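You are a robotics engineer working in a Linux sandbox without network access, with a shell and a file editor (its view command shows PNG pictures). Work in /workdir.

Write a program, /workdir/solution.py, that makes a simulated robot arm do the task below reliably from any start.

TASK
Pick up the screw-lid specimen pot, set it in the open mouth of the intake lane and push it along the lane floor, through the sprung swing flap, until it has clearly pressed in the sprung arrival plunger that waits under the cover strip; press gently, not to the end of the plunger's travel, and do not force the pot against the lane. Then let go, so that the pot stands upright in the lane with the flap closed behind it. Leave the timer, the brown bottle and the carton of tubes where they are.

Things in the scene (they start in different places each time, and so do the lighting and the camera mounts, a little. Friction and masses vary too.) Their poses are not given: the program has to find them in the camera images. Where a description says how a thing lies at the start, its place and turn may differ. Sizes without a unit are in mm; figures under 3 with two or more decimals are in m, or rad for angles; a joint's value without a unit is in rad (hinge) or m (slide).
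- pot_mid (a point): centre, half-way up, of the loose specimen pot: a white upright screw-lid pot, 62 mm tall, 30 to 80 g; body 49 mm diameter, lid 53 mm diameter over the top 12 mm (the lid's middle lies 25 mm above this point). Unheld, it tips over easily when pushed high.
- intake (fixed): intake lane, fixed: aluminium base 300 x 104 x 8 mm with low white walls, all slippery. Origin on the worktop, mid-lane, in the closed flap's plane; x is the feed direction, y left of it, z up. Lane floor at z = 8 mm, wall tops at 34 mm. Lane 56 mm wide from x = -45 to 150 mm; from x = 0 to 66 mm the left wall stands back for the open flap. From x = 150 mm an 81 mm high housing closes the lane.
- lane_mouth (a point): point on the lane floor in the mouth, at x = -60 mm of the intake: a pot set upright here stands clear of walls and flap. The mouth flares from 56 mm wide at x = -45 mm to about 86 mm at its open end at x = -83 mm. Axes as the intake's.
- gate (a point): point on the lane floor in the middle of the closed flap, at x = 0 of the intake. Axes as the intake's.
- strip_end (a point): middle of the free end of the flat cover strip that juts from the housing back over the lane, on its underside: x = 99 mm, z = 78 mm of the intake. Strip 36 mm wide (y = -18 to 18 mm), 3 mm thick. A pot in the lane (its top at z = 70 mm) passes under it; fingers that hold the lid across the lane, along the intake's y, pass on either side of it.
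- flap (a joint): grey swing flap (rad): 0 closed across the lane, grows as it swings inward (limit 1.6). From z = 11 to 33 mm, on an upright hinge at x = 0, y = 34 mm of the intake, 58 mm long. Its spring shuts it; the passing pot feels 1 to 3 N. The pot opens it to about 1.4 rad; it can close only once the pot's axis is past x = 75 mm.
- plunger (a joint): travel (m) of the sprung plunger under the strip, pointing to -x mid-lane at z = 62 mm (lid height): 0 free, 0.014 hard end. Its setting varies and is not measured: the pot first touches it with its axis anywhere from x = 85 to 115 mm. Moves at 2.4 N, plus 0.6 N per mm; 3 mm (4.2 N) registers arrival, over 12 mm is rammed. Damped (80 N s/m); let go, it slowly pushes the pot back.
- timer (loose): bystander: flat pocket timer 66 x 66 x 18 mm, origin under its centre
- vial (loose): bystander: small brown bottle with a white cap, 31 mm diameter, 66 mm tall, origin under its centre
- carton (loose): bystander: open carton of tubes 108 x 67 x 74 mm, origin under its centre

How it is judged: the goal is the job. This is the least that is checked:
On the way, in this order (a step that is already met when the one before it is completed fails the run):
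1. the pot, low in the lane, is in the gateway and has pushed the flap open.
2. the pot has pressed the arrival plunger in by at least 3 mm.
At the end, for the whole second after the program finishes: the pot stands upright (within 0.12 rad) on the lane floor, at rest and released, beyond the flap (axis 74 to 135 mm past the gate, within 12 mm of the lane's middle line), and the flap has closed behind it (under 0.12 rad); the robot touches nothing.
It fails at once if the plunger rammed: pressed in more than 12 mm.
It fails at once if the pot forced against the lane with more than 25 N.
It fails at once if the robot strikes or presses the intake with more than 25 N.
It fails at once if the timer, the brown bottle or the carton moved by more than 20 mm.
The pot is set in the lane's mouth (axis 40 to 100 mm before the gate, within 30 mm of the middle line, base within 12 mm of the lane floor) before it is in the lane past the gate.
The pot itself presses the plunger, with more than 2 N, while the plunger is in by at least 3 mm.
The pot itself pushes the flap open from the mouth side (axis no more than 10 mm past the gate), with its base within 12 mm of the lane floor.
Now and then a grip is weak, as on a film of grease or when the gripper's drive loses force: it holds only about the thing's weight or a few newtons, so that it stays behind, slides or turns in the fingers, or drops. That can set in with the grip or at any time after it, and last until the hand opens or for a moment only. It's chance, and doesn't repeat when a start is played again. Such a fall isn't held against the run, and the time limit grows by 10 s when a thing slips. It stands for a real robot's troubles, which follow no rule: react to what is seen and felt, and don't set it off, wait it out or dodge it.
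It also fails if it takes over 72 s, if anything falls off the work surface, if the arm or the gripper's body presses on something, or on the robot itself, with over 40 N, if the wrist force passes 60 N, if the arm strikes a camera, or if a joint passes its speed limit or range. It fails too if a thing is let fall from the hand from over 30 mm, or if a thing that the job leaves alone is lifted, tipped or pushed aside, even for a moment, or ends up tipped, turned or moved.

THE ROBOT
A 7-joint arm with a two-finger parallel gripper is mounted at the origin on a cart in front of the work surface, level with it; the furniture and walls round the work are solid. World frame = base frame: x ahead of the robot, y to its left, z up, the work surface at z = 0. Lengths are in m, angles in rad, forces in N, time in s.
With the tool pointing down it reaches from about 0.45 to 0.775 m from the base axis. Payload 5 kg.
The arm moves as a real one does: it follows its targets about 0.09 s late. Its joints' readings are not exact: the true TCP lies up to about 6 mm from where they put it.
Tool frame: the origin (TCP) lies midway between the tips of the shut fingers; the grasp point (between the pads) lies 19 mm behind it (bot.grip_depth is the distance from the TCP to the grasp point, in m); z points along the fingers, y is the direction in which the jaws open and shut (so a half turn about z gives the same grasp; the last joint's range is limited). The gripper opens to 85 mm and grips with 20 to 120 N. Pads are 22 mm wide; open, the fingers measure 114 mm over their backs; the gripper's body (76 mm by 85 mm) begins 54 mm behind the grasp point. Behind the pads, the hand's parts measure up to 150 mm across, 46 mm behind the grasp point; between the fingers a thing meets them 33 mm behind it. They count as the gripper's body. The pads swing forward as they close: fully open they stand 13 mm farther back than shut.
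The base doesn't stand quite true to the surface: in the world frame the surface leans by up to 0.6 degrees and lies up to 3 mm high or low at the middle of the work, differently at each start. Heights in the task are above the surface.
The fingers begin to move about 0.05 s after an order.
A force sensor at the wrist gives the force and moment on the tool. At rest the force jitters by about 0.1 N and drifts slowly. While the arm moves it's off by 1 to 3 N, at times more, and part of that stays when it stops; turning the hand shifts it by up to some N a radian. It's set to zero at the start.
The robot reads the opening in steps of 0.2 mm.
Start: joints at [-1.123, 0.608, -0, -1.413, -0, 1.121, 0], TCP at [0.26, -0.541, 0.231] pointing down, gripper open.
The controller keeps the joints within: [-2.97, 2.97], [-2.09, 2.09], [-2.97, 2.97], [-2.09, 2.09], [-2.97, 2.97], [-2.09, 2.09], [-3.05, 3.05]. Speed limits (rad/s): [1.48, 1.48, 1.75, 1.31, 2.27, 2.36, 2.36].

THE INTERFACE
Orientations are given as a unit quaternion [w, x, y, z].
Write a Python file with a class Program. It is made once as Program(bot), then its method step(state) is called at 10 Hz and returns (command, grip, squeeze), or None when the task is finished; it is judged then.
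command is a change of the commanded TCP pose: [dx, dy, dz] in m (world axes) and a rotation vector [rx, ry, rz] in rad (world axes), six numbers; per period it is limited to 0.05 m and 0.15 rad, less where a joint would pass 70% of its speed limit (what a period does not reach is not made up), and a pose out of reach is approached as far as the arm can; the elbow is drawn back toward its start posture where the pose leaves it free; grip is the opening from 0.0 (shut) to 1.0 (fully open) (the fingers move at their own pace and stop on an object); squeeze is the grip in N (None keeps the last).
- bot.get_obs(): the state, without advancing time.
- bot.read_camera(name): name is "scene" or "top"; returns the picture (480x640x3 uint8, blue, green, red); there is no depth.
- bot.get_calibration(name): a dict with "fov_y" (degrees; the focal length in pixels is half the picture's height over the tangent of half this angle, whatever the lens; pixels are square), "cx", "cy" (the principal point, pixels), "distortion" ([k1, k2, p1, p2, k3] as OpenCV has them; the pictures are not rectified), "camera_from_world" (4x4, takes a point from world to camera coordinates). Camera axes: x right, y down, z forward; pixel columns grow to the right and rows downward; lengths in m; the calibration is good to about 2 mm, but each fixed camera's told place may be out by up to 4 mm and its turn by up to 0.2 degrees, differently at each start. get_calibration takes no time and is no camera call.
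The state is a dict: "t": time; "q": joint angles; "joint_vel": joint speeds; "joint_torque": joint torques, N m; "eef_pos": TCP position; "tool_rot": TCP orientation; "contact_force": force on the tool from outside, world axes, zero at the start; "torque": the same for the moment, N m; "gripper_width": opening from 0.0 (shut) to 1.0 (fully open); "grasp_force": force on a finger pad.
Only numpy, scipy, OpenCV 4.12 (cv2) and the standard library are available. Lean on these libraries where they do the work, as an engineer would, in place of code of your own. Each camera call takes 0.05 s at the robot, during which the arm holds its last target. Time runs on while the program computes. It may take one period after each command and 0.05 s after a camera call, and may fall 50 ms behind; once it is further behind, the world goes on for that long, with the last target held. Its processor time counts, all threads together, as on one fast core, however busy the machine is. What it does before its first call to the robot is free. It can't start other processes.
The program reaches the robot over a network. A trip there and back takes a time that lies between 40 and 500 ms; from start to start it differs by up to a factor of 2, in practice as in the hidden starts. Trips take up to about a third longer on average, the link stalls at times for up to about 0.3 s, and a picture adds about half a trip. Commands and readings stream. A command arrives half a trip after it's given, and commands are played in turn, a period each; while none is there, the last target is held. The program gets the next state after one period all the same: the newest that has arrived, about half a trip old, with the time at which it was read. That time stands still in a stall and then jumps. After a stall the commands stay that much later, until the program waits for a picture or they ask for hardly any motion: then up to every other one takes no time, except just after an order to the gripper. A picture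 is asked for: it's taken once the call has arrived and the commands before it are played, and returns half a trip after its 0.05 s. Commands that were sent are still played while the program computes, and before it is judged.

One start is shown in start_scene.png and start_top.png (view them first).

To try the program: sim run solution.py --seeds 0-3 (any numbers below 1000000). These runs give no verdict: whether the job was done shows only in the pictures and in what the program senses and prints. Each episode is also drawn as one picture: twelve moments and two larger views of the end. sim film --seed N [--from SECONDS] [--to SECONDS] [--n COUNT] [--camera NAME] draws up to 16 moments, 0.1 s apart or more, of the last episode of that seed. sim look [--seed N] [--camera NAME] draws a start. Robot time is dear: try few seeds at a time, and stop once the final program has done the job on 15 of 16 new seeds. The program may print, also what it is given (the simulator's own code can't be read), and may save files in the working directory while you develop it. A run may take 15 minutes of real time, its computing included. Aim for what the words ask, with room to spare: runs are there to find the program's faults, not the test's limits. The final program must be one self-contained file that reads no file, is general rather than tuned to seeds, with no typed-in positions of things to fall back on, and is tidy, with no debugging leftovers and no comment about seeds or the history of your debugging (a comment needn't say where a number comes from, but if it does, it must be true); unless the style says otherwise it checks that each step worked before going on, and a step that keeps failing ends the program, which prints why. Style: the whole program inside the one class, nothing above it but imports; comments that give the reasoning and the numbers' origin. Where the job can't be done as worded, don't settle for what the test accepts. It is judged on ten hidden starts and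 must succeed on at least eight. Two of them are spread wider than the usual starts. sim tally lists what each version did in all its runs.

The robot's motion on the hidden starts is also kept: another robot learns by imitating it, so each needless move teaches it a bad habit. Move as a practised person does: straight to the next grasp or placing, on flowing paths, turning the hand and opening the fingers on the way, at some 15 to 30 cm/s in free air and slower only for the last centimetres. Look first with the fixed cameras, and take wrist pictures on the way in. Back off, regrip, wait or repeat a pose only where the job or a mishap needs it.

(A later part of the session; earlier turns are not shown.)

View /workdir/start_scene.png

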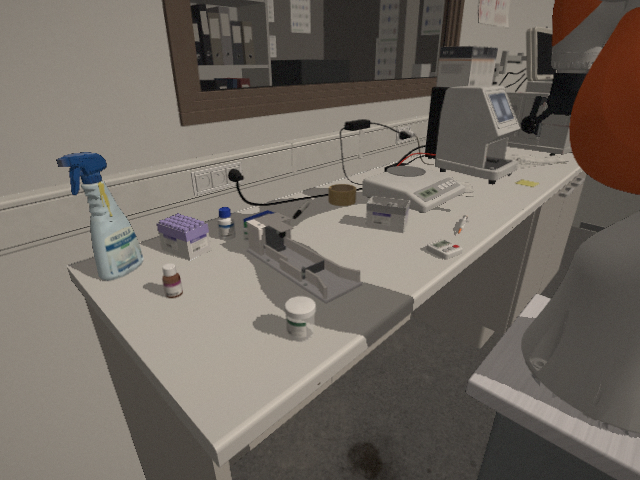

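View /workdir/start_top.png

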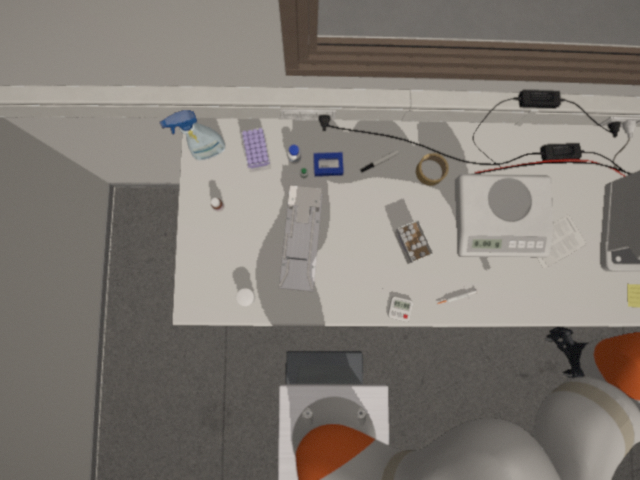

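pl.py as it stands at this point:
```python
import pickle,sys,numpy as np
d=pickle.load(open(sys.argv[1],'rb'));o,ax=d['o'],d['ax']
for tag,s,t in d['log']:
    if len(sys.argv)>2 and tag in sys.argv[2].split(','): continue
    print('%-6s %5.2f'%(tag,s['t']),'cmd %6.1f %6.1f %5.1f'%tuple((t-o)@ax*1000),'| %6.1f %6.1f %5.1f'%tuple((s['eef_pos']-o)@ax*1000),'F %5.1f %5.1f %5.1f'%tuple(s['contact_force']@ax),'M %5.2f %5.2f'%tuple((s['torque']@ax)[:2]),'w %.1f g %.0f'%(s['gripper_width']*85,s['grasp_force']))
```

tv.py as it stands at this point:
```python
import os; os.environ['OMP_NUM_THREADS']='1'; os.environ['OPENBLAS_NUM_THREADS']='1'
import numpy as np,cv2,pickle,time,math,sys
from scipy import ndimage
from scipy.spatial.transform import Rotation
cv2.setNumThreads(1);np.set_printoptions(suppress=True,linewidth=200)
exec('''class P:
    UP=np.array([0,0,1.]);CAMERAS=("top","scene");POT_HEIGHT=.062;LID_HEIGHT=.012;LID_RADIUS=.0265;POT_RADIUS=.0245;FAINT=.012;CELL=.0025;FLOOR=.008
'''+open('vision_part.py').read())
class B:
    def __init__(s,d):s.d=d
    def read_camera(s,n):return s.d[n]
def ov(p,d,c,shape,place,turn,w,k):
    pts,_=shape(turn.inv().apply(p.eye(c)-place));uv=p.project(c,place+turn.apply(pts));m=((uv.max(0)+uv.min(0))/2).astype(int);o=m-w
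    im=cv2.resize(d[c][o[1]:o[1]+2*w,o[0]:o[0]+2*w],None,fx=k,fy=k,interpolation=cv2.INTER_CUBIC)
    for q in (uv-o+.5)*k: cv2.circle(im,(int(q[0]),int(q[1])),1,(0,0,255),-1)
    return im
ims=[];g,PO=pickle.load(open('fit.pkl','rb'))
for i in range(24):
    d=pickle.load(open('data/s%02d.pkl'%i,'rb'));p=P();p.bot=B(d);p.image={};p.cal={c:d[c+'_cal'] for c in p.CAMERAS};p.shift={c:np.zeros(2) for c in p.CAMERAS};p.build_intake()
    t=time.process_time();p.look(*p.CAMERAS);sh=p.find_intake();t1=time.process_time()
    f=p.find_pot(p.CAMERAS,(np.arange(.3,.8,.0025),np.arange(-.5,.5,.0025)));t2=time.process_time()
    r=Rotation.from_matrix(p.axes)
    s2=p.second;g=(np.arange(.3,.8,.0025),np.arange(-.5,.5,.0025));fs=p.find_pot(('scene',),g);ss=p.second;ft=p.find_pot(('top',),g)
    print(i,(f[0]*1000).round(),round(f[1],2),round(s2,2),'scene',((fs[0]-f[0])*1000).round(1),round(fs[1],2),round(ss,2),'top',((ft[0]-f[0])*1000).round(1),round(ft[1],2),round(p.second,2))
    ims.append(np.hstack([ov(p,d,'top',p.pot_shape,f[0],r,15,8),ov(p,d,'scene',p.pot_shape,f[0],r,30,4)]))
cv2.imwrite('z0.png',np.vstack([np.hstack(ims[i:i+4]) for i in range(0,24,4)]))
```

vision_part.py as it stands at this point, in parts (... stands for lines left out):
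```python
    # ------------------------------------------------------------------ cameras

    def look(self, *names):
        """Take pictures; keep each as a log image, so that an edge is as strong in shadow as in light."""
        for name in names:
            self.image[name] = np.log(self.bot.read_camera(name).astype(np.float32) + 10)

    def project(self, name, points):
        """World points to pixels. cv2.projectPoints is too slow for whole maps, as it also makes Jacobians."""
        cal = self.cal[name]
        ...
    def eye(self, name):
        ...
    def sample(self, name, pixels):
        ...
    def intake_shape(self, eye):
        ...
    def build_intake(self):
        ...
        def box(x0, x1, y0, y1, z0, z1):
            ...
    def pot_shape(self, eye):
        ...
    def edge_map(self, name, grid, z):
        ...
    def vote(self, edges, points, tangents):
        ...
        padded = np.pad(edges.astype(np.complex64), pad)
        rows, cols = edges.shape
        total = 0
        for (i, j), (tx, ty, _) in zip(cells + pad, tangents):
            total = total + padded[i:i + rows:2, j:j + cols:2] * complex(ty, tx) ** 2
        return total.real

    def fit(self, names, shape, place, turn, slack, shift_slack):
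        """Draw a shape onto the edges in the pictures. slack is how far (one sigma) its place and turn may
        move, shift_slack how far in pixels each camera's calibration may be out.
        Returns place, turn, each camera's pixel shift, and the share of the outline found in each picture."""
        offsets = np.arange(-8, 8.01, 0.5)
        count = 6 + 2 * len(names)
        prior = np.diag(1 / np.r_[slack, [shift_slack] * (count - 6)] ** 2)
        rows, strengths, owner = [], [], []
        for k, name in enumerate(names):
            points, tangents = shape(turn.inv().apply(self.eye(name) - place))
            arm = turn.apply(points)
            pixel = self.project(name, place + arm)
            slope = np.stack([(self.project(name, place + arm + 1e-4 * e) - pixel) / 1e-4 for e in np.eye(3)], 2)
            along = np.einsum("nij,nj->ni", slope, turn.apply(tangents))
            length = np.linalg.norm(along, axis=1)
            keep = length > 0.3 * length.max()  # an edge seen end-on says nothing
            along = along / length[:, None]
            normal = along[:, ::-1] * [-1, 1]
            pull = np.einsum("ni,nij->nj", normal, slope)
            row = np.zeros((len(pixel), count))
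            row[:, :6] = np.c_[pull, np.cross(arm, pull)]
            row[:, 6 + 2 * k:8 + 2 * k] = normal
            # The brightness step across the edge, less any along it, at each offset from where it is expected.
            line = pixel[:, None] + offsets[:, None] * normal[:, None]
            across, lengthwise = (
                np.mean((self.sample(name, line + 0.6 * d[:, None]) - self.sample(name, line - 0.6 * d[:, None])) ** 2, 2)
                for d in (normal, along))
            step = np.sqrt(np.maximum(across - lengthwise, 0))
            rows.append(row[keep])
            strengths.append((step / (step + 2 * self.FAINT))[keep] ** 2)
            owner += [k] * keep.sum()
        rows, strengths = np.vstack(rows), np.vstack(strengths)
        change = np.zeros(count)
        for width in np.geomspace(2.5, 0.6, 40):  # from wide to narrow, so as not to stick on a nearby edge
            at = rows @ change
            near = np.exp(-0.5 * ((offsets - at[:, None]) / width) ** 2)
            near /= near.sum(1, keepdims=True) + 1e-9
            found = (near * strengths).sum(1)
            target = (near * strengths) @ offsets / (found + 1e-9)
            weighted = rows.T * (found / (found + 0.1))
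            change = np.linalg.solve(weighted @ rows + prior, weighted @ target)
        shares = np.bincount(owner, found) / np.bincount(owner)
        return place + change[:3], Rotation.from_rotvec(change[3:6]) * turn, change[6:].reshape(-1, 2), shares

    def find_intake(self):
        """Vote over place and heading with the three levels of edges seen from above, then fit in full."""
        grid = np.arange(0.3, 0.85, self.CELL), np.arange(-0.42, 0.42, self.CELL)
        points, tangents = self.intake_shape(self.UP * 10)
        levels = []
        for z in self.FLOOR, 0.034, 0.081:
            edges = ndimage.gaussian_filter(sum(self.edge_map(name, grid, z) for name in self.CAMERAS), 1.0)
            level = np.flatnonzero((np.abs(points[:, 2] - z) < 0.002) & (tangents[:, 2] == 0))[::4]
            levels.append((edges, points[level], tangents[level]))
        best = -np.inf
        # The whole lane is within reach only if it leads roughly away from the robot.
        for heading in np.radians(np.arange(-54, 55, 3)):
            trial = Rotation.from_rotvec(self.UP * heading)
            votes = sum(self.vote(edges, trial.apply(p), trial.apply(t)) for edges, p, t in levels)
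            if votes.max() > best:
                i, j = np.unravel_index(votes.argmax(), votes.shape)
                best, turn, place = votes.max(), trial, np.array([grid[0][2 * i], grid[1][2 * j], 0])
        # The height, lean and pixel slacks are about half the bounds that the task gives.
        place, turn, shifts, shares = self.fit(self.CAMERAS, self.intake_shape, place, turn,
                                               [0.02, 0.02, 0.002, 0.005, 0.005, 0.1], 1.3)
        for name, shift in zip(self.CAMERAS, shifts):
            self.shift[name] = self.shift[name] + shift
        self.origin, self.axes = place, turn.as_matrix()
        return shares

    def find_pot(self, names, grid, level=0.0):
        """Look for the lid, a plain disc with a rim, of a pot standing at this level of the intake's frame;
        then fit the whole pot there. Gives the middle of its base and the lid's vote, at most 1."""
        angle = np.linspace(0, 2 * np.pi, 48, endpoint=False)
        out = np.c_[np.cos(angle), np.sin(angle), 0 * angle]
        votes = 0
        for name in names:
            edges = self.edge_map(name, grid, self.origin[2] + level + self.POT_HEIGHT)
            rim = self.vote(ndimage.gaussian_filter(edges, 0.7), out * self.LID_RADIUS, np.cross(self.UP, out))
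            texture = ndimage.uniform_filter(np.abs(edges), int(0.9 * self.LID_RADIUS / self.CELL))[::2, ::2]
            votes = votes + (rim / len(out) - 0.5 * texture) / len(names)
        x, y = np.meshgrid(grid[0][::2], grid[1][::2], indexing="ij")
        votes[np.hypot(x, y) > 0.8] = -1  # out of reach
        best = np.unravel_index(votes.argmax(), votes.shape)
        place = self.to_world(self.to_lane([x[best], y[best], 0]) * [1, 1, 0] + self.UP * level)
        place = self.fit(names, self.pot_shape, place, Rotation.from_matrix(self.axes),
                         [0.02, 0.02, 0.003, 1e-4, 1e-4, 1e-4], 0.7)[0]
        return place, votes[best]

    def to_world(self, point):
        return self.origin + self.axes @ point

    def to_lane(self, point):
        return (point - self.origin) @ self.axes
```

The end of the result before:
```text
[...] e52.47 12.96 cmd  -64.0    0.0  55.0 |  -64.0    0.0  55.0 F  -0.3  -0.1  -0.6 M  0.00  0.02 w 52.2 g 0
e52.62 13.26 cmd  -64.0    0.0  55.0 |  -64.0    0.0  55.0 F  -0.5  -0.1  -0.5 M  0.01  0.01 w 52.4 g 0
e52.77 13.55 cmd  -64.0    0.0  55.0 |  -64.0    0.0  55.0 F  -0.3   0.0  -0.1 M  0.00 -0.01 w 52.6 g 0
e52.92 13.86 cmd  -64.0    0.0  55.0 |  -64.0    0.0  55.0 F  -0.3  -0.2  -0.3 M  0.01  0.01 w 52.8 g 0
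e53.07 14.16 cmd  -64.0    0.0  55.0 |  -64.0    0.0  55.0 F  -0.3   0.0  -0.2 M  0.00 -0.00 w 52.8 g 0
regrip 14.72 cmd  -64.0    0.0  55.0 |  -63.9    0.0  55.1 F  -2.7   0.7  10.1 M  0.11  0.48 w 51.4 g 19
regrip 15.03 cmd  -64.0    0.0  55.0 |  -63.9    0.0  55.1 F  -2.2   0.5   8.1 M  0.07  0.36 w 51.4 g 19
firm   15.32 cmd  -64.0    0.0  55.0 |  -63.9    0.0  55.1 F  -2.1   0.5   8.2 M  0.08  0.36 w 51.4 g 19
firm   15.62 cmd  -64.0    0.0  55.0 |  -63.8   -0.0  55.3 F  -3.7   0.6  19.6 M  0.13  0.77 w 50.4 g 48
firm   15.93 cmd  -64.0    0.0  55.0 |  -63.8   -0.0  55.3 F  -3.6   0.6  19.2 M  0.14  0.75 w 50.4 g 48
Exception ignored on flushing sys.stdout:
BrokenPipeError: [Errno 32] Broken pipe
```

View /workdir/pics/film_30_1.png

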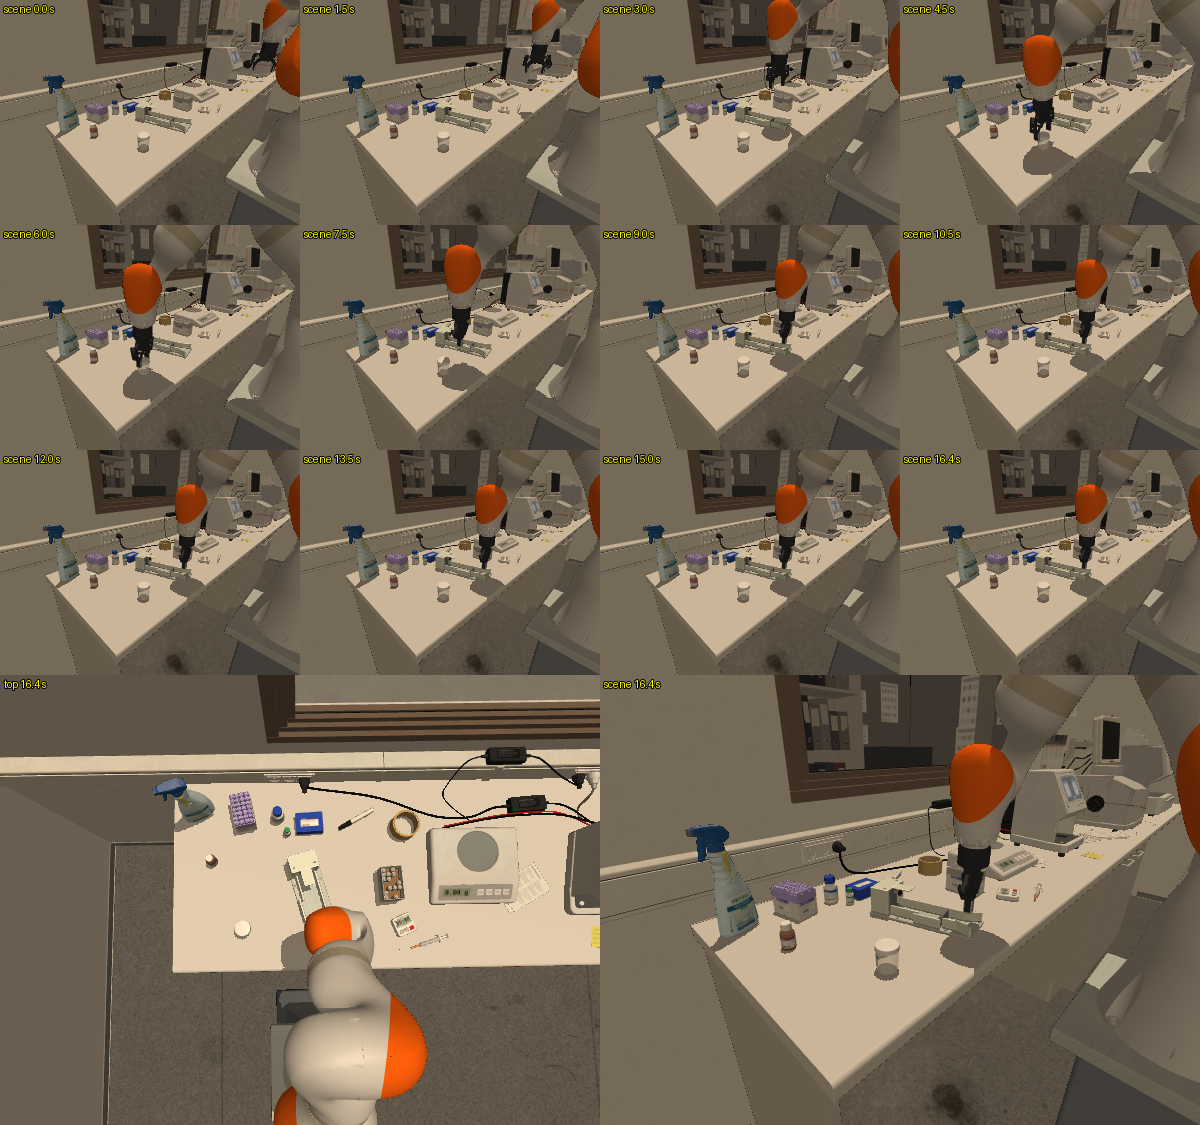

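```bash
cd /workdir; cat > head_part.py <<'E'
import math

import cv2
import numpy as np
from scipy import interpolate, ndimage
from scipy.spatial.transform import Rotation


class Program:
    """Feeds the specimen pot into the intake lane.

    The two fixed cameras place the intake and the pot to within a few mm. The lane leaves only 3.5 mm a
    side, so floor, walls and plunger are then found by feel. The job is a generator that yields one TCP
    target a period, in the intake's frame. Lengths are in m and forces in N.
    """

    # From the task.
    POT_HEIGHT, POT_RADIUS, LID_HEIGHT, LID_RADIUS = 0.062, 0.0245, 0.012, 0.0265
    FLOOR, PLAY, THROAT_X = 0.008, 0.0035, -0.045
    FULL_OPENING, PERIOD = 0.085, 0.1

    # Measured on the robot: with the pot held firmly the arm yields 1 mm to 45 N upward or 9 N sideways,
    # and a force is answered only about 0.4 s after it arose.
    STIFF_UP, STIFF_SIDE = 45e3, 9e3

    # TCP above the pot's base: the pads cover the whole lid, and the tips pass over walls and hinge post.
    GRIP_HEIGHT = 0.043
    # Closing swings the pads forward and presses the pot down, so close softly and firm up once it is free.
    SOFT, FIRM = 20, 40
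    # Measured: at this ordered opening the pads press the lid with about 5 N. That carries the pot, but
    # lets it slide up between them when it meets the floor.
    LIGHT_OPENING = 0.0522
    # A little short of lane_mouth, where the flare leaves 10 mm a side for camera and arm errors.
    SET_X = -0.068
    # Midway between the 3 mm that registers and the 12 mm that rams.
    PRESS_DEPTH = 0.0075

    CAMERAS = ("top", "scene")
    CELL = 0.0025  # of the search maps: about one pixel of the top camera
    FAINT = 0.012  # a step in log brightness a pixel that is only just an edge
    UP = np.array([0.0, 0.0, 1.0])

    class Mishap(Exception):
        """Something that a new grip may put right."""

    class GiveUp(Exception):
        """Something that ends the job."""

    def __init__(self, bot):
        self.bot = bot
        self.cal = {name: bot.get_calibration(name) for name in self.CAMERAS}
        self.shift = {name: np.zeros(2) for name in self.CAMERAS}
        self.image = {}
        self.build_intake()
        self.origin, self.axes = np.zeros(3), np.eye(3)
        self.state = self.sent = self.sent_turn = self.turn = None
        self.opening, self.squeeze = self.FULL_OPENING, self.SOFT
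        self.best_hold = 0.0  # the highest pad force of the present grip
        self.tare = np.zeros(3)
        self.middle = 0.0  # the y at which the hand has the pot in the middle of the lane
        self.touch_x = None  # the x at which the hand has the pot just touching the plunger
        self.job = self.run()

    def step(self, state):
        self.state = state
        if self.sent is None:
            self.sent = np.array(state["eef_pos"])
            self.sent_turn = self.turn = Rotation.from_quat(np.roll(state["tool_rot"], -1))
        try:
            target = self.to_world(next(self.job))
        except StopIteration:
            return None
        except self.GiveUp as why:
            print(f"Stopped: {why}.")
            return None
        command = np.r_[target - self.sent, (self.turn * self.sent_turn.inv()).as_rotvec()]
        self.sent, self.sent_turn = target, self.turn
        return command, self.opening / self.FULL_OPENING, self.squeeze

    # ------------------------------------------------------------------ the job

    def run(self):
        pot = self.survey()
        for _ in range(5):
            if pot is not None:
                yield from self.reach_for(pot)
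            try:
                yield from self.grasp()
                if not self.on_intake(self.goal):
                    yield from self.carry()
                yield from self.push()
            except self.Mishap as what:
                print(f"At {self.state['t']:.1f} s {what}.")
                pot = yield from self.recover()
            else:
                yield from self.let_go()
                yield from self.glide([self.goal + self.UP * 0.07], 0.2)
                print("Done: the pot has pressed the plunger and is released behind the flap.")
                return
        raise self.GiveUp("five grips in a row did not get the pot to the plunger")

    def survey(self):
        """Find the intake and the pot while the arm is still out of the pictures."""
        for _ in range(3):
            self.look()
            if self.find_intake():
                pot = self.find_pot()
                if pot is not None:
                    return pot
        raise self.GiveUp("the cameras do not show both the intake and the upright pot")

    def reach_for(self, pot):
        """Swing over everything on the bench (81 mm at most) and come down round the lid."""
        grip = pot + self.UP * self.GRIP_HEIGHT
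        # The jaws lie across the lane from the start, so the pot need not be turned. The elbow's limit keeps
        # the wrist 0.41 m from the base axis; where the pot's way comes nearer than 0.43 m, tilt the hand
        # (0.3 m long) about the jaws' axis, which makes no odds to a grip on a cylinder.
        way = np.linspace(self.to_world(pot), self.to_world([self.SET_X, 0, 0]), 10)
        tilt = np.clip((0.43 - np.hypot(way[:, 0], way[:, 1]).min()) / 0.3, 0, 0.15)
        heading = math.atan2(self.axes[1, 0], self.axes[0, 0])
        self.opening = self.FULL_OPENING
        yield from self.glide([*self.arc_to(grip + self.UP * 0.11), grip + self.UP * 0.05, grip], 0.3,
                              Rotation.from_euler("ZYX", [heading, tilt, np.pi]))

    def grasp(self):
        self.opening, self.squeeze, self.best_hold = 0.0, self.SOFT, 0.0
        gripped = yield from self.wait_for(lambda: self.state["grasp_force"] > 0.7 * self.SOFT or self.width < 0.045)
        if not self.holding:
            raise self.Mishap("the fingers missed the lid")
        if not gripped:
            raise self.Mishap("the grip stayed weak")
        if np.linalg.norm(self.hand - self.goal) > 0.003:  # motion that the controller cut is not made up
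            self.sent = np.array(self.state["eef_pos"])

    def carry(self):
        """Lift the pot, rising on the way, cross the flared wall and set it on the floor of the mouth."""
        start = self.goal
        over = self.GRIP_HEIGHT + 0.052  # 18 mm over the walls, in case the pot has sunk in the fingers
        mouth = np.array([self.SET_X, self.middle, over])
        side = math.copysign(1, start[1])
        # Be at full height 0.1 m from the middle line, before the pot's edge comes to the intake.
        spare = max(abs(start[1]) - 0.1, 0)
        lifted = np.r_[start[:2], max(over - 0.4 * spare, start[2] + 0.025)]
        rise_ends = np.r_[start[:2] + (mouth - start)[:2] * max(spare / max(abs(start[1]), 0.1), 0.15), over]
        floor = np.r_[mouth[:2], self.FLOOR + self.GRIP_HEIGHT]
        # Bench lean and arm errors make the floor's height unsure by some mm: aim 5 mm under it.
        path = [lifted, rise_ends, mouth + [0, side * 0.035, 0], mouth, floor + self.UP * 0.018, floor - self.UP * 0.005]
        for target in self.glide(path, 0.24):
            if target[2] > start[2] + 0.002:
                self.squeeze = self.FIRM
            if self.opening == 0:
                # Close to the intake the mouth is the safest place to put down a weakly held pot.
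                self.check_grip(mind_weak=abs(target[1]) > 0.1 or target[2] < start[2] + 0.012 and target[1] * side > 0.05)
                if np.linalg.norm(target - floor) < 0.014:
                    self.opening, self.tare = self.LIGHT_OPENING, self.state["contact_force"] @ self.axes
            yield target
        yield from self.wait_for(self.arrived)
        if self.force[2] < 1.5:
            yield from self.glide([self.goal - self.UP * 0.003], 0.03)
        self.opening = self.LIGHT_OPENING

    def push(self):
        """Slide the pot along the floor, through the flap and into the plunger, and ease off again."""
        # Firming the grip moves the pads 0.4 mm forward: rise first, so as not to load the floor.
        yield self.goal + self.UP * 0.0006
        self.opening, self.squeeze, self.best_hold = 0.0, self.SOFT, 0.0
        yield self.goal
        self.squeeze = self.FIRM
        yield from self.wait_for(lambda: self.state["grasp_force"] > 0.6 * self.FIRM, 1.0)
        self.best_hold = self.FIRM
        self.check_grip()
        self.tare = np.r_[(self.state["contact_force"] @ self.axes)[:2], self.tare[2]]
        free_x, speed, deadline = self.hand[0], 0.0, self.state["t"] + 20
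        self.touch_x = None
        while True:
            x = self.hand[0]
            # Let go in the gateway, the pot would be shot back by the flap, so from x = 66 mm on go through.
            self.check_grip(mind_weak=not 0.066 < self.goal[0] < 0.084)
            if self.state["t"] > deadline or np.linalg.norm(self.force) > 20:
                raise self.Mishap("the pot stuck in the lane")
            # Past x = 70 mm the flap no longer holds the pot back; the plunger starts at 2.4 N.
            if x < 0.07 or self.resistance < 1.6:
                free_x, self.touch_x = x, None
            elif self.touch_x is None:
                self.touch_x = (free_x + x) / 2
            if free_x > 0.127:
                raise self.Mishap("no plunger was felt")
            # As forces are learnt late, the target may lead the last known place only by as much as does
            # no harm: 5 mm in the flare (2 mm sideways), and one press depth where the plunger may be.
            if self.touch_x is not None:
                pace, limit = 0.016, self.touch_x + self.PRESS_DEPTH
                if x > limit - 0.001:
                    break
            elif x < self.THROAT_X - 0.002:
                pace, limit = 0.016, x + 0.005
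            else:
                pace = np.clip(0.016 + 3 * (0.08 - self.goal[0]), 0.016, 0.06)
                limit = min(x + 0.025, max(x, 0.078) + self.PRESS_DEPTH)
            speed = min(pace, speed + 0.02)
            yield self.slide(np.clip(limit - self.goal[0], 0, speed * self.PERIOD))
        yield self.goal
        yield self.goal
        # 4.2 N is the 3 mm that registers; a pot that slides in the fingers gives less.
        if self.resistance < 5.0:
            raise self.Mishap("the pot gave way in the fingers at the plunger")
        # Ease off until the plunger is free, lest it tip the released pot.
        yield from self.glide([np.r_[self.touch_x - 0.001, self.goal[1:]]], 0.025)

    def slide(self, advance):
        """The next target along the lane: away from any wall that is felt, and lightly on the floor."""
        (x, y, _), (_, side, up) = self.hand, self.force
        # The flap presses the pot to the right with about 3 N, and beside it the left wall stands back.
        allowed = 1.5 if side > 0 or not -0.03 < x < 0.085 else 12 if 0.01 < x < 0.05 else 5.5
        if abs(side) > allowed:
            if x < self.THROAT_X:
                # The flare's slope of 0.39 tells how far the middle is; the round pot meets it 5 mm early.
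                gap = self.PLAY + 0.39 * max(self.THROAT_X - 0.005 - x, 0)
            else:
                gap = min(0.0015 + (abs(side) - allowed) / self.STIFF_SIDE, self.PLAY)
            self.middle = y + math.copysign(gap, side)
        # Sink a little faster than the floor may fall away; give up a quarter of any excess load a period.
        rise = -0.008 * advance if up < 1 else 0.25 * max(up - 3, 0) / self.STIFF_UP
        return self.goal + [advance, np.clip(self.middle - self.goal[1], -0.002, 0.002), rise]

    def let_go(self):
        self.opening = 0.072
        if not (yield from self.wait_for(lambda: self.width > 0.058)):
            raise self.GiveUp("the fingers do not open")

    # ------------------------------------------------------------------ mishaps

    def check_grip(self, mind_weak=True):
        self.best_hold = min(max(self.best_hold, self.state["grasp_force"]), self.squeeze)
        if not self.holding:
            raise self.Mishap("the pot slipped out of the fingers")
        if mind_weak and self.state["grasp_force"] < 0.55 * self.best_hold:
            raise self.Mishap("the grip went weak")

    def recover(self):
        """Put down a pot that is still held and open the hand. Gives the pot's place if it must be reached
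        for anew, or None if it stands between the open fingers."""
        x, y, z = self.goal
        if self.holding and not self.on_intake(self.goal):
            if z > self.GRIP_HEIGHT + 0.015:
                # Pause where even shut fingers clear the lid of a pot that has dropped meanwhile.
                yield from self.glide([[x, y, min(z, self.POT_HEIGHT + 0.008)]], 0.15)
                yield from self.wait_for(self.arrived)
                if self.holding:
                    yield from self.glide([[x, y, self.GRIP_HEIGHT + 0.01]], 0.1)
            if self.holding:
                self.opening = 0.072
                yield from self.wait_for(lambda: self.width > 0.058 or not self.holding)
                if self.holding or self.width > 0.058:
                    yield from self.glide([[x, y, self.GRIP_HEIGHT]], 0.1)
                    return None
        elif self.holding and -0.03 < x < 0.07:
            # Draw back out of the flap's reach before letting go; it may have moved the pot in the fingers.
            yield from self.glide([[self.THROAT_X, self.middle, z + 0.0005]], 0.08)
            yield from self.wait_for(self.arrived)
        elif self.holding:
            x = x if self.touch_x is None else self.touch_x - 0.001
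            yield from self.glide([[x, y, z + 0.0005]], 0.04)
            yield from self.let_go()
            return None
        yield from self.let_go()
        # Rise clear, and swing to the right, out of both cameras' way.
        for swing in 0.5, 0.3:
            above = np.r_[self.goal[:2], 0.16]
            aside = self.to_lane(Rotation.from_rotvec(-swing * self.UP).apply(self.to_world(above)))
            yield from self.glide([above, aside], 0.28)
            yield self.goal
            self.look()
            pot = self.find_pot()
            if pot is not None:
                return pot
        raise self.GiveUp("the pot is not to be seen standing upright")

    # ------------------------------------------------------------------ moving and feeling

    @property
    def goal(self):
        """The last target sent."""
        return self.to_lane(self.sent)

    @property
    def hand(self):
        return self.to_lane(self.state["eef_pos"])

    @property
    def force(self):
        return self.state["contact_force"] @ self.axes - self.tare

    @property
    def resistance(self):
        """The force against the push, less the friction of floor and walls (measured at about 0.2)."""
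        along, side, up = self.force
        return -along - 0.2 * (max(up, 0) + abs(side))

    @property
    def width(self):
        return self.state["gripper_width"] * self.FULL_OPENING

    @property
    def holding(self):
        """The 53 mm lid reads 50.4 to 52.4 mm, as the pads and fingers give."""
        return 0.049 < self.width < 0.056

    def arrived(self):
        return np.linalg.norm(self.hand - self.goal) < 0.001

    def on_intake(self, point):
        """Whether a point, or each of an array of them, lies over the intake's base plate."""
        return (np.abs(point[..., 0] - 0.06) < 0.15) & (np.abs(point[..., 1]) < 0.052)

    def wait_for(self, condition, patience=1.5):
        for _ in range(round(patience / self.PERIOD)):
            if condition():
                return True
            yield self.goal
        return condition()

    def arc_to(self, end):
        """Guide points on an arc about the base: the straight line could come too near to be reached."""
        ends = np.array([self.sent, self.to_world(end)])
        polar = np.c_[np.hypot(ends[:, 0], ends[:, 1]), np.arctan2(ends[:, 1], ends[:, 0]), ends[:, 2]]
        between = np.linspace(*polar, 2 + int(abs(polar[1, 1] - polar[0, 1]) / 0.4))[1:-1]
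        radius = np.maximum(between[:, 0] - 0.08, 0.46)
        points = np.c_[radius * np.cos(between[:, 1]), radius * np.sin(between[:, 1]), between[:, 2]]
        return [*self.to_lane(points), end]

    def glide(self, guides, top_speed, turn=None):
        """Follow a spline that rounds the guide points and ends on the last; turn the hand on the way."""
        guides = np.array([self.goal, *guides])
        degree = min(2, len(guides) - 1)
        knots = np.r_[[0] * degree, np.linspace(0, 1, len(guides) - degree + 1), [1] * degree]
        curve = interpolate.BSpline(knots, guides, degree)(np.linspace(0, 1, 300))
        along = np.r_[0, np.cumsum(np.linalg.norm(np.diff(curve, axis=0), axis=1))]
        first_turn = self.turn
        done = speed = 0.0
        while done < along[-1]:
            # Start softly, and brake at 0.25 m/s^2 to arrive at 20 mm/s.
            speed = min(top_speed, speed + min(0.025 + speed, 0.07), math.sqrt(0.02 ** 2 + 0.5 * (along[-1] - done)))
            done = min(done + speed * self.PERIOD, along[-1])
            if turn is not None:
                share = min(done / along[-1] / 0.8, 1)
                self.turn = (turn * first_turn.inv()) ** share * first_turn
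            yield np.array([np.interp(done, along, axis) for axis in curve.T])

E
python3 - <<'E'
s=open('vision_part.py').read()
s=s.replace('''def look(self, *names):
        """Take pictures; keep each as a log image, so that an edge is as strong in shadow as in light."""
        for name in names:''','''def look(self):
        """Take both pictures; keep them as log images, so that an edge is as strong in shadow as in light."""
        for name in self.CAMERAS:''')
s=s.replace("def fit(self, names, shape,","def fit(self, shape,").replace("2 * len(names)","2 * len(self.CAMERAS)").replace("enumerate(names)","enumerate(self.CAMERAS)")
s=s.replace("""self.fit(self.CAMERAS, self.intake_shape, place, turn,
                                               [0.02, 0.02, 0.002, 0.005, 0.005, 0.1], 1.3)
""","""self.fit(self.intake_shape, place, turn,
                                               [0.02, 0.02, 0.002, 0.005, 0.005, 0.1], 1.3)
        if shares.mean() < 0.3:  # the intake scores 0.44 or more in practice pictures
            return False
""").replace("        return shares\n","        return True\n")
a=s.index('    def find_pot');b=s.index('    def to_world')
s=s[:a]+'''    def find_pot(self):
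        """Look for the lid, a plain disc with a rim, at the height it has on the bench or on the lane floor;
        then fit the whole pot there. Gives the middle of its base in the intake's frame, or None."""
        grid = np.arange(0.25, 0.8, self.CELL), np.arange(-0.55, 0.6, self.CELL)
        x, y = np.meshgrid(grid[0][::2], grid[1][::2], indexing="ij")
        places = self.to_lane(np.dstack([x, y, 0 * x]))
        angle = np.linspace(0, 2 * np.pi, 48, endpoint=False)
        out = np.c_[np.cos(angle), np.sin(angle), 0 * angle]
        best, place = 0.33, None  # in practice pictures the lid scores 0.41 or more, all else 0.32 or less
        for level, allowed in (0.0, ~self.on_intake(places)), (self.FLOOR, self.on_intake(places)):
            votes = 0
            for name in self.CAMERAS:
                edges = self.edge_map(name, grid, self.origin[2] + level + self.POT_HEIGHT)
                rim = self.vote(ndimage.gaussian_filter(edges, 0.7), out * self.LID_RADIUS, np.cross(self.UP, out))
                texture = ndimage.uniform_filter(np.abs(edges), int(0.9 * self.LID_RADIUS / self.CELL))[::2, ::2]
                votes = votes + (rim / len(out) - 0.5 * texture) / len(self.CAMERAS)
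            votes = np.where(allowed & (np.hypot(x, y) < 0.8), votes, -1)
            if votes.max() > best:
                best, place = votes.max(), np.r_[places.reshape(-1, 3)[votes.argmax(), :2], level]
        if place is None:
            return None
        return self.to_lane(self.fit(self.pot_shape, self.to_world(place), Rotation.from_matrix(self.axes),
                                     [0.02, 0.02, 0.003, 1e-4, 1e-4, 1e-4], 0.7)[0])

'''+s[b:]
open('vision_part.py','w').write(s)
E
cat head_part.py vision_part.py > solution.py
cat > devtail.py <<'E'

import pickle
Base=Program
class Program(Base):
    def __init__(s,bot):
        super().__init__(bot);s.log=[];s.pics=[]
    def look(s):
        super().look();s.pics.append({k:(np.exp(v)-10).round().astype('u1') for k,v in s.image.items()})
    def step(s,st):
        c=super().step(st)
        g=s.job;tag=''
        while g is not None and getattr(g,'gi_frame',None) is not None:
            n=g.gi_code.co_name
            if n not in('run','glide','wait_for'): tag=n
            g=g.gi_yieldfrom
        s.log.append((tag[:6] or 'run',st,s.sent.copy()))
        key='%.6f'%s.cal['top']['camera_from_world'][0,3]
        if len(s.log)==1: print(key)
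        if c is None or len(s.log)%10==0:
            pickle.dump(dict(log=s.log,pics=s.pics if c is None else None,o=s.origin,ax=s.axes,shift=s.shift,cal=s.cal),open('/workdir/data/e%s.pkl'%key,'wb'))
        if c is None: print('middle',s.middle,'touch',s.touch_x)
        return c
E
cat solution.py devtail.py > dev.py; sim run dev.py --seeds 1; python3 pl.py data/e0.071626.pkl reach_
```

```text
seed 1: ran (16.69 s, 0.26 s of it while the program computed)
  peaks (forces smoothed over 0.04 s; joint_speed as a share of its limit): {'wrist_N': 12.17, 'joint_speed': 0.44}
  printed:
    0.071626
    Done: the pot has pressed the plunger and is released behind the flap.
    middle -0.003925228915120885 touch 0.1076502476722275
seed 1 drawn, picture: /workdir/pics/film_32_1.png
1 run
grasp   4.39 cmd   28.8  241.8  42.1 |   28.7  241.8  48.6 F   0.2   0.7   0.2 M  0.01  0.01 w 85.1 g 0
grasp   4.48 cmd   28.8  241.8  42.1 |   28.6  241.7  43.7 F   0.4   0.7  -0.7 M  0.01  0.01 w 85.1 g 0
grasp   4.58 cmd   28.8  241.8  42.1 |   28.7  241.7  42.3 F   0.6   0.8  -0.1 M  0.00 -0.01 w 80.6 g 0
grasp   4.68 cmd   28.8  241.8  42.1 |   28.7  241.8  42.1 F   0.7   1.1   0.0 M -0.01  0.00 w 67.1 g 0
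grasp   4.78 cmd   28.8  241.8  42.1 |   28.8  241.7  42.1 F   0.8   1.1  -0.1 M -0.00 -0.03 w 52.6 g 0
carry   4.89 cmd   28.7  241.6  44.6 |   28.8  241.8  42.3 F  -1.1   0.7   7.2 M -0.07  0.35 w 51.6 g 20
carry   4.99 cmd   27.7  239.0  51.6 |   28.8  241.8  42.3 F  -1.4   0.4   7.2 M -0.05  0.34 w 51.6 g 20
carry   5.09 cmd   23.7  229.2  61.3 |   28.7  241.7  43.0 F   0.3   0.9  -0.5 M -0.00 -0.00 w 50.8 g 42
carry   5.19 cmd   16.5  211.1  70.3 |   28.3  240.7  46.6 F   0.6   0.9  -0.5 M  0.03 -0.00 w 50.8 g 42
carry   5.29 cmd    7.9  189.7  76.9 |   26.4  236.2  54.0 F   0.2   1.6  -0.9 M  0.07 -0.02 w 50.8 g 42
carry   5.38 cmd   -0.8  167.8  81.7 |   22.4  225.7  62.6 F   0.7   2.0  -1.1 M  0.09 -0.03 w 50.8 g 42
carry   5.48 cmd   -9.8  146.0  85.8 |   15.3  207.5  71.0 F   0.9   1.9  -0.0 M  0.03  0.01 w 50.8 g 42
carry   5.58 cmd  -19.2  124.2  89.4 |    6.9  186.3  77.4 F   1.0   1.2  -0.4 M  0.01 -0.01 w 50.8 g 42
carry   5.69 cmd  -29.2  102.6  92.4 |   -2.7  162.6  82.6 F   0.3   0.6  -0.9 M  0.01  0.00 w 50.8 g 42
carry   5.79 cmd  -40.1   81.3  94.5 |  -11.8  140.8  86.6 F   0.7   1.2  -0.9 M  0.00 -0.01 w 50.8 g 42
carry   5.89 cmd  -52.1   60.5  95.0 |  -21.4  119.0  90.1 F   0.5   1.0  -1.0 M -0.00 -0.02 w 50.8 g 42
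carry   5.99 cmd  -62.6   39.8  95.0 |  -31.6   97.5  92.8 F  -0.4   0.4  -0.2 M -0.02 -0.03 w 50.8 g 42
carry   6.08 cmd  -67.9   20.0  95.0 |  -41.7   78.1  94.4 F   1.5  -0.0   0.3 M  0.01 -0.02 w 50.8 g 42
carry   6.19 cmd  -68.0    3.1  90.7 |  -54.2   55.6  95.0 F   0.7   1.9  -0.4 M  0.01  0.01 w 50.8 g 42
carry   6.28 cmd  -68.0   -0.0  76.2 |  -62.6   36.9  95.0 F  -0.2   0.8  -0.7 M -0.01  0.05 w 50.8 g 42
carry   6.39 cmd  -68.0   -0.0  63.8 |  -67.2   16.3  93.6 F  -0.5   1.3   0.4 M -0.03  0.05 w 50.8 g 42
carry   6.49 cmd  -68.0   -0.0  54.1 |  -67.7    3.4  86.5 F   0.7  -1.7   0.6 M -0.12 -0.01 w 50.8 g 42
carry   6.59 cmd  -68.0    0.0  47.5 |  -67.9    0.2  73.5 F   0.3   0.1  -0.7 M -0.03 -0.01 w 52.2 g 3
carry   6.68 cmd  -68.0    0.0  46.0 |  -68.0    0.0  62.7 F  -0.4   0.4  -1.0 M  0.01 -0.00 w 52.2 g 2
carry   6.79 cmd  -68.0   -0.0  46.0 |  -68.1    0.0  52.9 F   0.5   0.9  -1.3 M  0.02 -0.00 w 52.2 g 2
carry   6.88 cmd  -68.0   -0.0  46.0 |  -68.0    0.0  47.9 F   0.7   1.0   3.5 M -0.04 -0.01 w 52.2 g 2
push    6.99 cmd  -68.0   -0.0  46.6 |  -68.0    0.0  46.2 F   0.7   1.2   4.3 M  0.07  0.03 w 52.2 g 2
push    7.08 cmd  -68.0   -0.0  46.6 |  -68.0    0.0  46.1 F   0.3   1.1   5.2 M  0.10  0.06 w 52.2 g 2
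push    7.19 cmd  -68.0   -0.0  46.6 |  -68.0    0.0  46.2 F   0.4   0.9  -0.3 M  0.02  0.00 w 52.2 g 2
push    7.28 cmd  -68.0   -0.0  46.6 |  -68.0   -0.0  46.5 F   0.9   0.6  -0.2 M  0.01 -0.02 w 51.4 g 22
push    7.39 cmd  -66.4    0.0  46.6 |  -68.0    0.0  46.6 F   0.5   0.6  -0.3 M -0.02 -0.01 w 51.0 g 42
push    7.47 cmd  -64.8   -0.0  46.6 |  -68.0    0.0  46.6 F   0.6   0.7  -0.1 M  0.01 -0.02 w 51.0 g 42
push    7.59 cmd  -63.2   -0.0  46.6 |  -67.5    0.0  46.6 F   0.3   0.6  -0.4 M -0.00  0.02 w 51.0 g 42
push    7.69 cmd  -61.6   -0.0  46.5 |  -66.0   -0.0  46.6 F   0.5   0.6  -0.6 M  0.01 -0.01 w 51.0 g 42
push    7.78 cmd  -60.0   -0.0  46.5 |  -64.6   -0.0  46.6 F   0.4   0.4  -0.1 M  0.02 -0.01 w 51.0 g 42
push    7.89 cmd  -58.4   -0.0  46.5 |  -62.8    0.0  46.6 F   0.6   0.6  -0.5 M -0.01 -0.00 w 51.0 g 42
push    7.99 cmd  -56.8   -0.0  46.5 |  -61.2    0.0  46.5 F   0.8   0.7   0.2 M -0.00  0.01 w 51.0 g 42
push    8.08 cmd  -55.2   -0.0  46.5 |  -59.8    0.0  46.5 F   0.4   0.8  -0.0 M -0.00 -0.01 w 51.0 g 42
push    8.19 cmd  -53.6   -0.0  46.5 |  -58.0    0.0  46.5 F   0.6   1.3  -0.5 M  0.01  0.00 w 51.0 g 42
push    8.28 cmd  -52.0   -0.0  46.5 |  -56.6    0.0  46.5 F   0.1   1.0  -0.3 M -0.01 -0.01 w 51.0 g 42
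push    8.38 cmd  -50.4   -0.0  46.5 |  -55.0   -0.0  46.5 F   0.1   0.8   0.7 M  0.01  0.04 w 51.0 g 42
push    8.49 cmd  -48.8   -0.0  46.4 |  -53.2   -0.0  46.5 F   0.4   0.9   0.8 M  0.03  0.04 w 51.0 g 42
push    8.59 cmd  -47.2   -2.0  46.5 |  -51.7   -0.1  46.5 F  -2.8  -2.8   6.3 M -0.84  0.64 w 51.0 g 42
push    8.69 cmd  -45.6   -3.9  46.5 |  -50.2   -0.3  46.6 F  -4.6  -6.0   9.3 M -1.51  0.96 w 51.0 g 42
push    8.78 cmd  -44.0   -3.9  46.5 |  -48.7   -0.9  46.5 F  -0.5  -0.5   1.6 M -0.37  0.20 w 51.0 g 42
push    8.89 cmd  -40.4   -3.9  46.5 |  -46.8   -2.4  46.5 F   0.0   0.9   1.4 M  0.09  0.03 w 51.0 g 42
push    8.98 cmd  -34.8   -3.9  46.5 |  -45.4   -3.7  46.5 F   0.0   1.0   1.1 M  0.05  0.05 w 51.0 g 42
push    9.09 cmd  -28.8   -3.9  46.4 |  -43.0   -3.9  46.5 F  -0.2   0.6   1.2 M  0.02  0.07 w 51.0 g 42
push    9.19 cmd  -22.8   -3.9  46.4 |  -38.9   -4.0  46.5 F  -0.2   0.8   3.1 M  0.04  0.11 w 51.0 g 42
push    9.29 cmd  -16.8   -3.9  46.4 |  -33.3   -4.0  46.5 F  -0.3   1.8   4.7 M  0.07  0.16 w 51.0 g 42
push    9.38 cmd  -10.8   -3.9  46.4 |  -27.9   -4.0  46.5 F  -1.4   0.8   5.6 M  0.04  0.20 w 51.0 g 42
push    9.49 cmd   -4.8   -3.9  46.4 |  -21.5   -4.0  46.5 F  -2.9   1.2   8.1 M  0.04  0.66 w 51.0 g 42
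push    9.58 cmd    1.2   -3.9  46.5 |  -16.1   -4.0  46.5 F  -3.7   1.2   9.9 M -0.05  0.77 w 51.0 g 42
push    9.69 cmd    7.2   -3.9  46.5 |   -9.6   -4.0  46.5 F  -3.5  -0.1  10.5 M -0.20  0.94 w 51.0 g 42
push    9.78 cmd   13.2   -3.9  46.6 |   -4.1   -4.1  46.6 F  -4.7  -1.5  10.3 M -0.39  0.97 w 51.0 g 42
push    9.88 cmd   19.2   -3.9  46.6 |    1.9   -4.1  46.6 F  -4.1  -1.8   9.0 M -0.56  0.89 w 51.0 g 42
push    9.99 cmd   25.2   -3.9  46.6 |    8.4   -4.2  46.6 F  -3.5  -2.0   6.7 M -0.64  0.73 w 51.0 g 42
push   10.09 cmd   31.2   -3.9  46.6 |   14.5   -4.2  46.7 F  -2.0  -2.1   5.5 M -0.62  0.59 w 51.0 g 42
push   10.19 cmd   37.2   -3.9  46.6 |   20.5   -4.2  46.7 F  -1.4  -1.3   4.8 M -0.59  0.47 w 51.0 g 42
push   10.29 cmd   43.2   -3.9  46.6 |   26.5   -4.1  46.7 F  -0.7  -2.2   3.7 M -0.54  0.37 w 51.0 g 42
push   10.38 cmd   49.2   -3.9  46.6 |   32.0   -4.1  46.7 F  -1.0  -1.5   3.3 M -0.47  0.33 w 51.0 g 42
push   10.48 cmd   55.2   -3.9  46.6 |   38.0   -4.1  46.7 F  -0.5  -1.3   3.4 M -0.43  0.27 w 51.0 g 42
push   10.58 cmd   61.2   -3.9  46.6 |   44.1   -4.1  46.7 F  -0.5  -0.9   2.7 M -0.39  0.26 w 51.0 g 42
push   10.68 cmd   67.2   -3.9  46.6 |   50.1   -4.1  46.7 F  -1.3  -1.3   3.1 M -0.34  0.24 w 51.0 g 42
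push   10.78 cmd   72.6   -3.9  46.6 |   56.1   -4.1  46.7 F   0.0   0.0   2.7 M -0.34  0.16 w 51.0 g 42
push   10.89 cmd   76.4   -3.9  46.6 |   62.6   -4.1  46.7 F   0.1  -0.6   2.4 M -0.31  0.06 w 51.0 g 42
push   10.99 cmd   79.1   -3.9  46.6 |   68.5   -4.1  46.7 F   0.9  -1.1   2.5 M -0.32 -0.01 w 51.0 g 42
push   11.09 cmd   81.0   -3.9  46.6 |   73.5   -4.1  46.7 F   1.0  -1.2   2.3 M -0.36 -0.18 w 51.0 g 42
push   11.18 cmd   82.6   -3.9  46.6 |   76.8   -4.0  46.7 F  -0.2   0.8   3.7 M  0.04  0.13 w 51.0 g 42
push   11.29 cmd   84.2   -3.9  46.6 |   79.5   -3.9  46.7 F   0.0   0.4   3.5 M  0.05  0.12 w 51.0 g 42
push   11.39 cmd   85.8   -3.9  46.6 |   81.4   -3.9  46.7 F   0.3   0.6   3.3 M  0.06  0.10 w 51.0 g 42
push   11.49 cmd   87.4   -3.9  46.6 |   83.0   -3.9  46.7 F  -0.0   0.5   3.2 M  0.06  0.12 w 51.0 g 42
push   11.59 cmd   89.0   -3.9  46.6 |   84.6   -3.9  46.7 F  -0.5   0.7   3.4 M  0.06  0.13 w 51.0 g 42
push   11.68 cmd   90.6   -3.9  46.6 |   86.1   -3.9  46.7 F  -0.5   0.3   3.2 M  0.06  0.12 w 51.0 g 42
push   11.79 cmd   92.2   -3.9  46.6 |   87.8   -3.9  46.7 F  -0.2   0.7   3.3 M  0.06  0.14 w 51.0 g 42
push   11.88 cmd   93.8   -3.9  46.6 |   89.3   -4.0  46.7 F  -0.3   0.8   3.6 M  0.06  0.13 w 51.0 g 42
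push   11.98 cmd   95.4   -3.9  46.6 |   90.9   -3.9  46.7 F  -0.1   0.2   3.6 M  0.07  0.14 w 51.0 g 42
push   12.09 cmd   97.0   -3.9  46.6 |   92.6   -4.0  46.7 F   0.0   0.5   3.8 M  0.07  0.12 w 51.0 g 42
push   12.18 cmd   98.6   -3.9  46.6 |   94.1   -3.9  46.7 F  -0.3   0.7   3.7 M  0.04  0.14 w 51.0 g 42
push   12.28 cmd  100.2   -3.9  46.6 |   95.7   -4.0  46.8 F  -0.3   0.8   3.9 M  0.06  0.13 w 51.0 g 42
push   12.39 cmd  101.8   -3.9  46.6 |   97.4   -4.0  46.8 F  -0.1   0.4   3.7 M  0.08  0.14 w 51.0 g 42
push   12.48 cmd  103.4   -3.9  46.7 |   98.9   -4.0  46.8 F  -0.6   0.9   4.2 M  0.06  0.14 w 51.0 g 42
push   12.59 cmd  105.0   -3.9  46.7 |  100.6   -4.0  46.8 F   0.1   1.5   4.1 M  0.07  0.13 w 51.0 g 42
push   12.69 cmd  106.6   -3.9  46.7 |  102.2   -3.9  46.8 F  -0.5   1.2   4.5 M  0.05  0.12 w 51.0 g 42
push   12.79 cmd  108.2   -3.9  46.7 |  103.8   -4.0  46.8 F  -0.6   0.9   3.9 M  0.06  0.13 w 51.0 g 42
push   12.88 cmd  109.8   -3.9  46.7 |  105.3   -4.0  46.8 F  -0.0   0.7   3.8 M  0.06  0.15 w 51.0 g 42
push   12.98 cmd  111.4   -3.9  46.7 |  106.9   -3.9  46.8 F   0.0   0.3   3.6 M  0.06  0.14 w 51.0 g 42
push   13.09 cmd  113.0   -3.9  46.7 |  108.4   -3.9  46.8 F  -3.9   1.2   6.6 M  0.12  0.90 w 51.0 g 42
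push   13.19 cmd  114.6   -3.9  46.7 |  109.9   -3.9  46.7 F  -5.7   1.0   7.5 M  0.12  1.13 w 51.0 g 42
push   13.29 cmd  115.2   -3.9  46.7 |  111.4   -3.9  46.8 F  -6.2   1.4   8.3 M  0.15  1.34 w 51.0 g 42
push   13.39 cmd  115.2   -3.9  46.8 |  112.9   -3.9  46.8 F  -7.3   1.3   8.6 M  0.17  1.51 w 51.0 g 42
push   13.48 cmd  115.2   -3.9  46.8 |  114.1   -3.9  46.8 F  -7.4   1.0   8.5 M  0.14  1.57 w 51.0 g 42
push   13.58 cmd  115.2   -3.9  46.8 |  114.6   -3.9  46.8 F  -7.4   1.2   7.7 M  0.14  1.49 w 51.0 g 42
push   13.69 cmd  115.2   -3.9  46.8 |  114.7   -3.9  46.8 F  -6.8   1.2   6.8 M  0.14  1.44 w 51.0 g 42
push   13.79 cmd  112.7   -3.9  46.8 |  114.7   -3.9  46.8 F  -6.5   1.3   6.2 M  0.13  1.44 w 51.0 g 42
push   13.89 cmd  110.2   -3.9  46.8 |  114.7   -3.9  46.8 F  -6.5   1.2   6.2 M  0.14  1.44 w 51.0 g 42
push   13.99 cmd  107.7   -3.9  46.8 |  114.0   -4.0  46.8 F  -2.6   0.4   3.9 M  0.04  0.74 w 51.0 g 42
push   14.09 cmd  106.7   -3.9  46.8 |  111.8   -4.0  46.8 F  -1.8   0.5   2.1 M -0.05  0.46 w 51.0 g 42
let_go 14.19 cmd  106.7   -3.9  46.8 |  109.4   -4.0  46.8 F  -0.1   0.3   1.3 M -0.05  0.24 w 51.0 g 42
let_go 14.29 cmd  106.7   -3.9  46.8 |  107.5   -4.0  46.8 F   0.6   1.3   0.1 M  0.01 -0.01 w 51.0 g 42
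let_go 14.39 cmd  106.7   -3.9  46.8 |  106.8   -3.9  46.8 F   0.3   0.8  -0.0 M  0.00  0.01 w 56.7 g 0
run    14.49 cmd  106.7   -3.9  49.3 |  106.7   -3.9  46.8 F   0.4   0.8   0.4 M  0.01  0.02 w 70.8 g 0
run    14.58 cmd  106.7   -3.9  56.8 |  106.7   -3.9  46.8 F   0.0   1.0  -0.2 M  0.00 -0.01 w 72.0 g 0
run    14.69 cmd  106.7   -3.9  71.3 |  106.6   -3.9  47.6 F   0.4   0.6  -0.5 M  0.01  0.00 w 72.0 g 0
run    14.79 cmd  106.7   -3.9  86.5 |  106.5   -3.9  51.4 F   0.9   0.3  -0.8 M  0.02  0.00 w 72.0 g 0
run    14.89 cmd  106.7   -3.9  99.0 |  106.5   -3.9  60.7 F   0.6   0.4  -1.0 M -0.00  0.00 w 72.0 g 0
run    14.98 cmd  106.7   -3.9 108.6 |  106.6   -3.9  73.6 F   0.6   0.3   0.2 M  0.00  0.01 w 72.0 g 0
run    15.09 cmd  106.7   -3.9 115.3 |  106.8   -4.0  89.2 F   0.3   0.2   1.1 M -0.01 -0.01 w 72.0 g 0
run    15.19 cmd  106.7   -3.9 116.8 |  106.8   -4.0 101.0 F   0.3   0.6  -0.5 M  0.01  0.00 w 72.0 g 0
run    15.29 cmd  106.7   -3.9 116.8 |  106.8   -4.0 110.0 F   0.2   1.1   0.1 M -0.01 -0.00 w 72.0 g 0
```

View /workdir/pics/film_32_1.png

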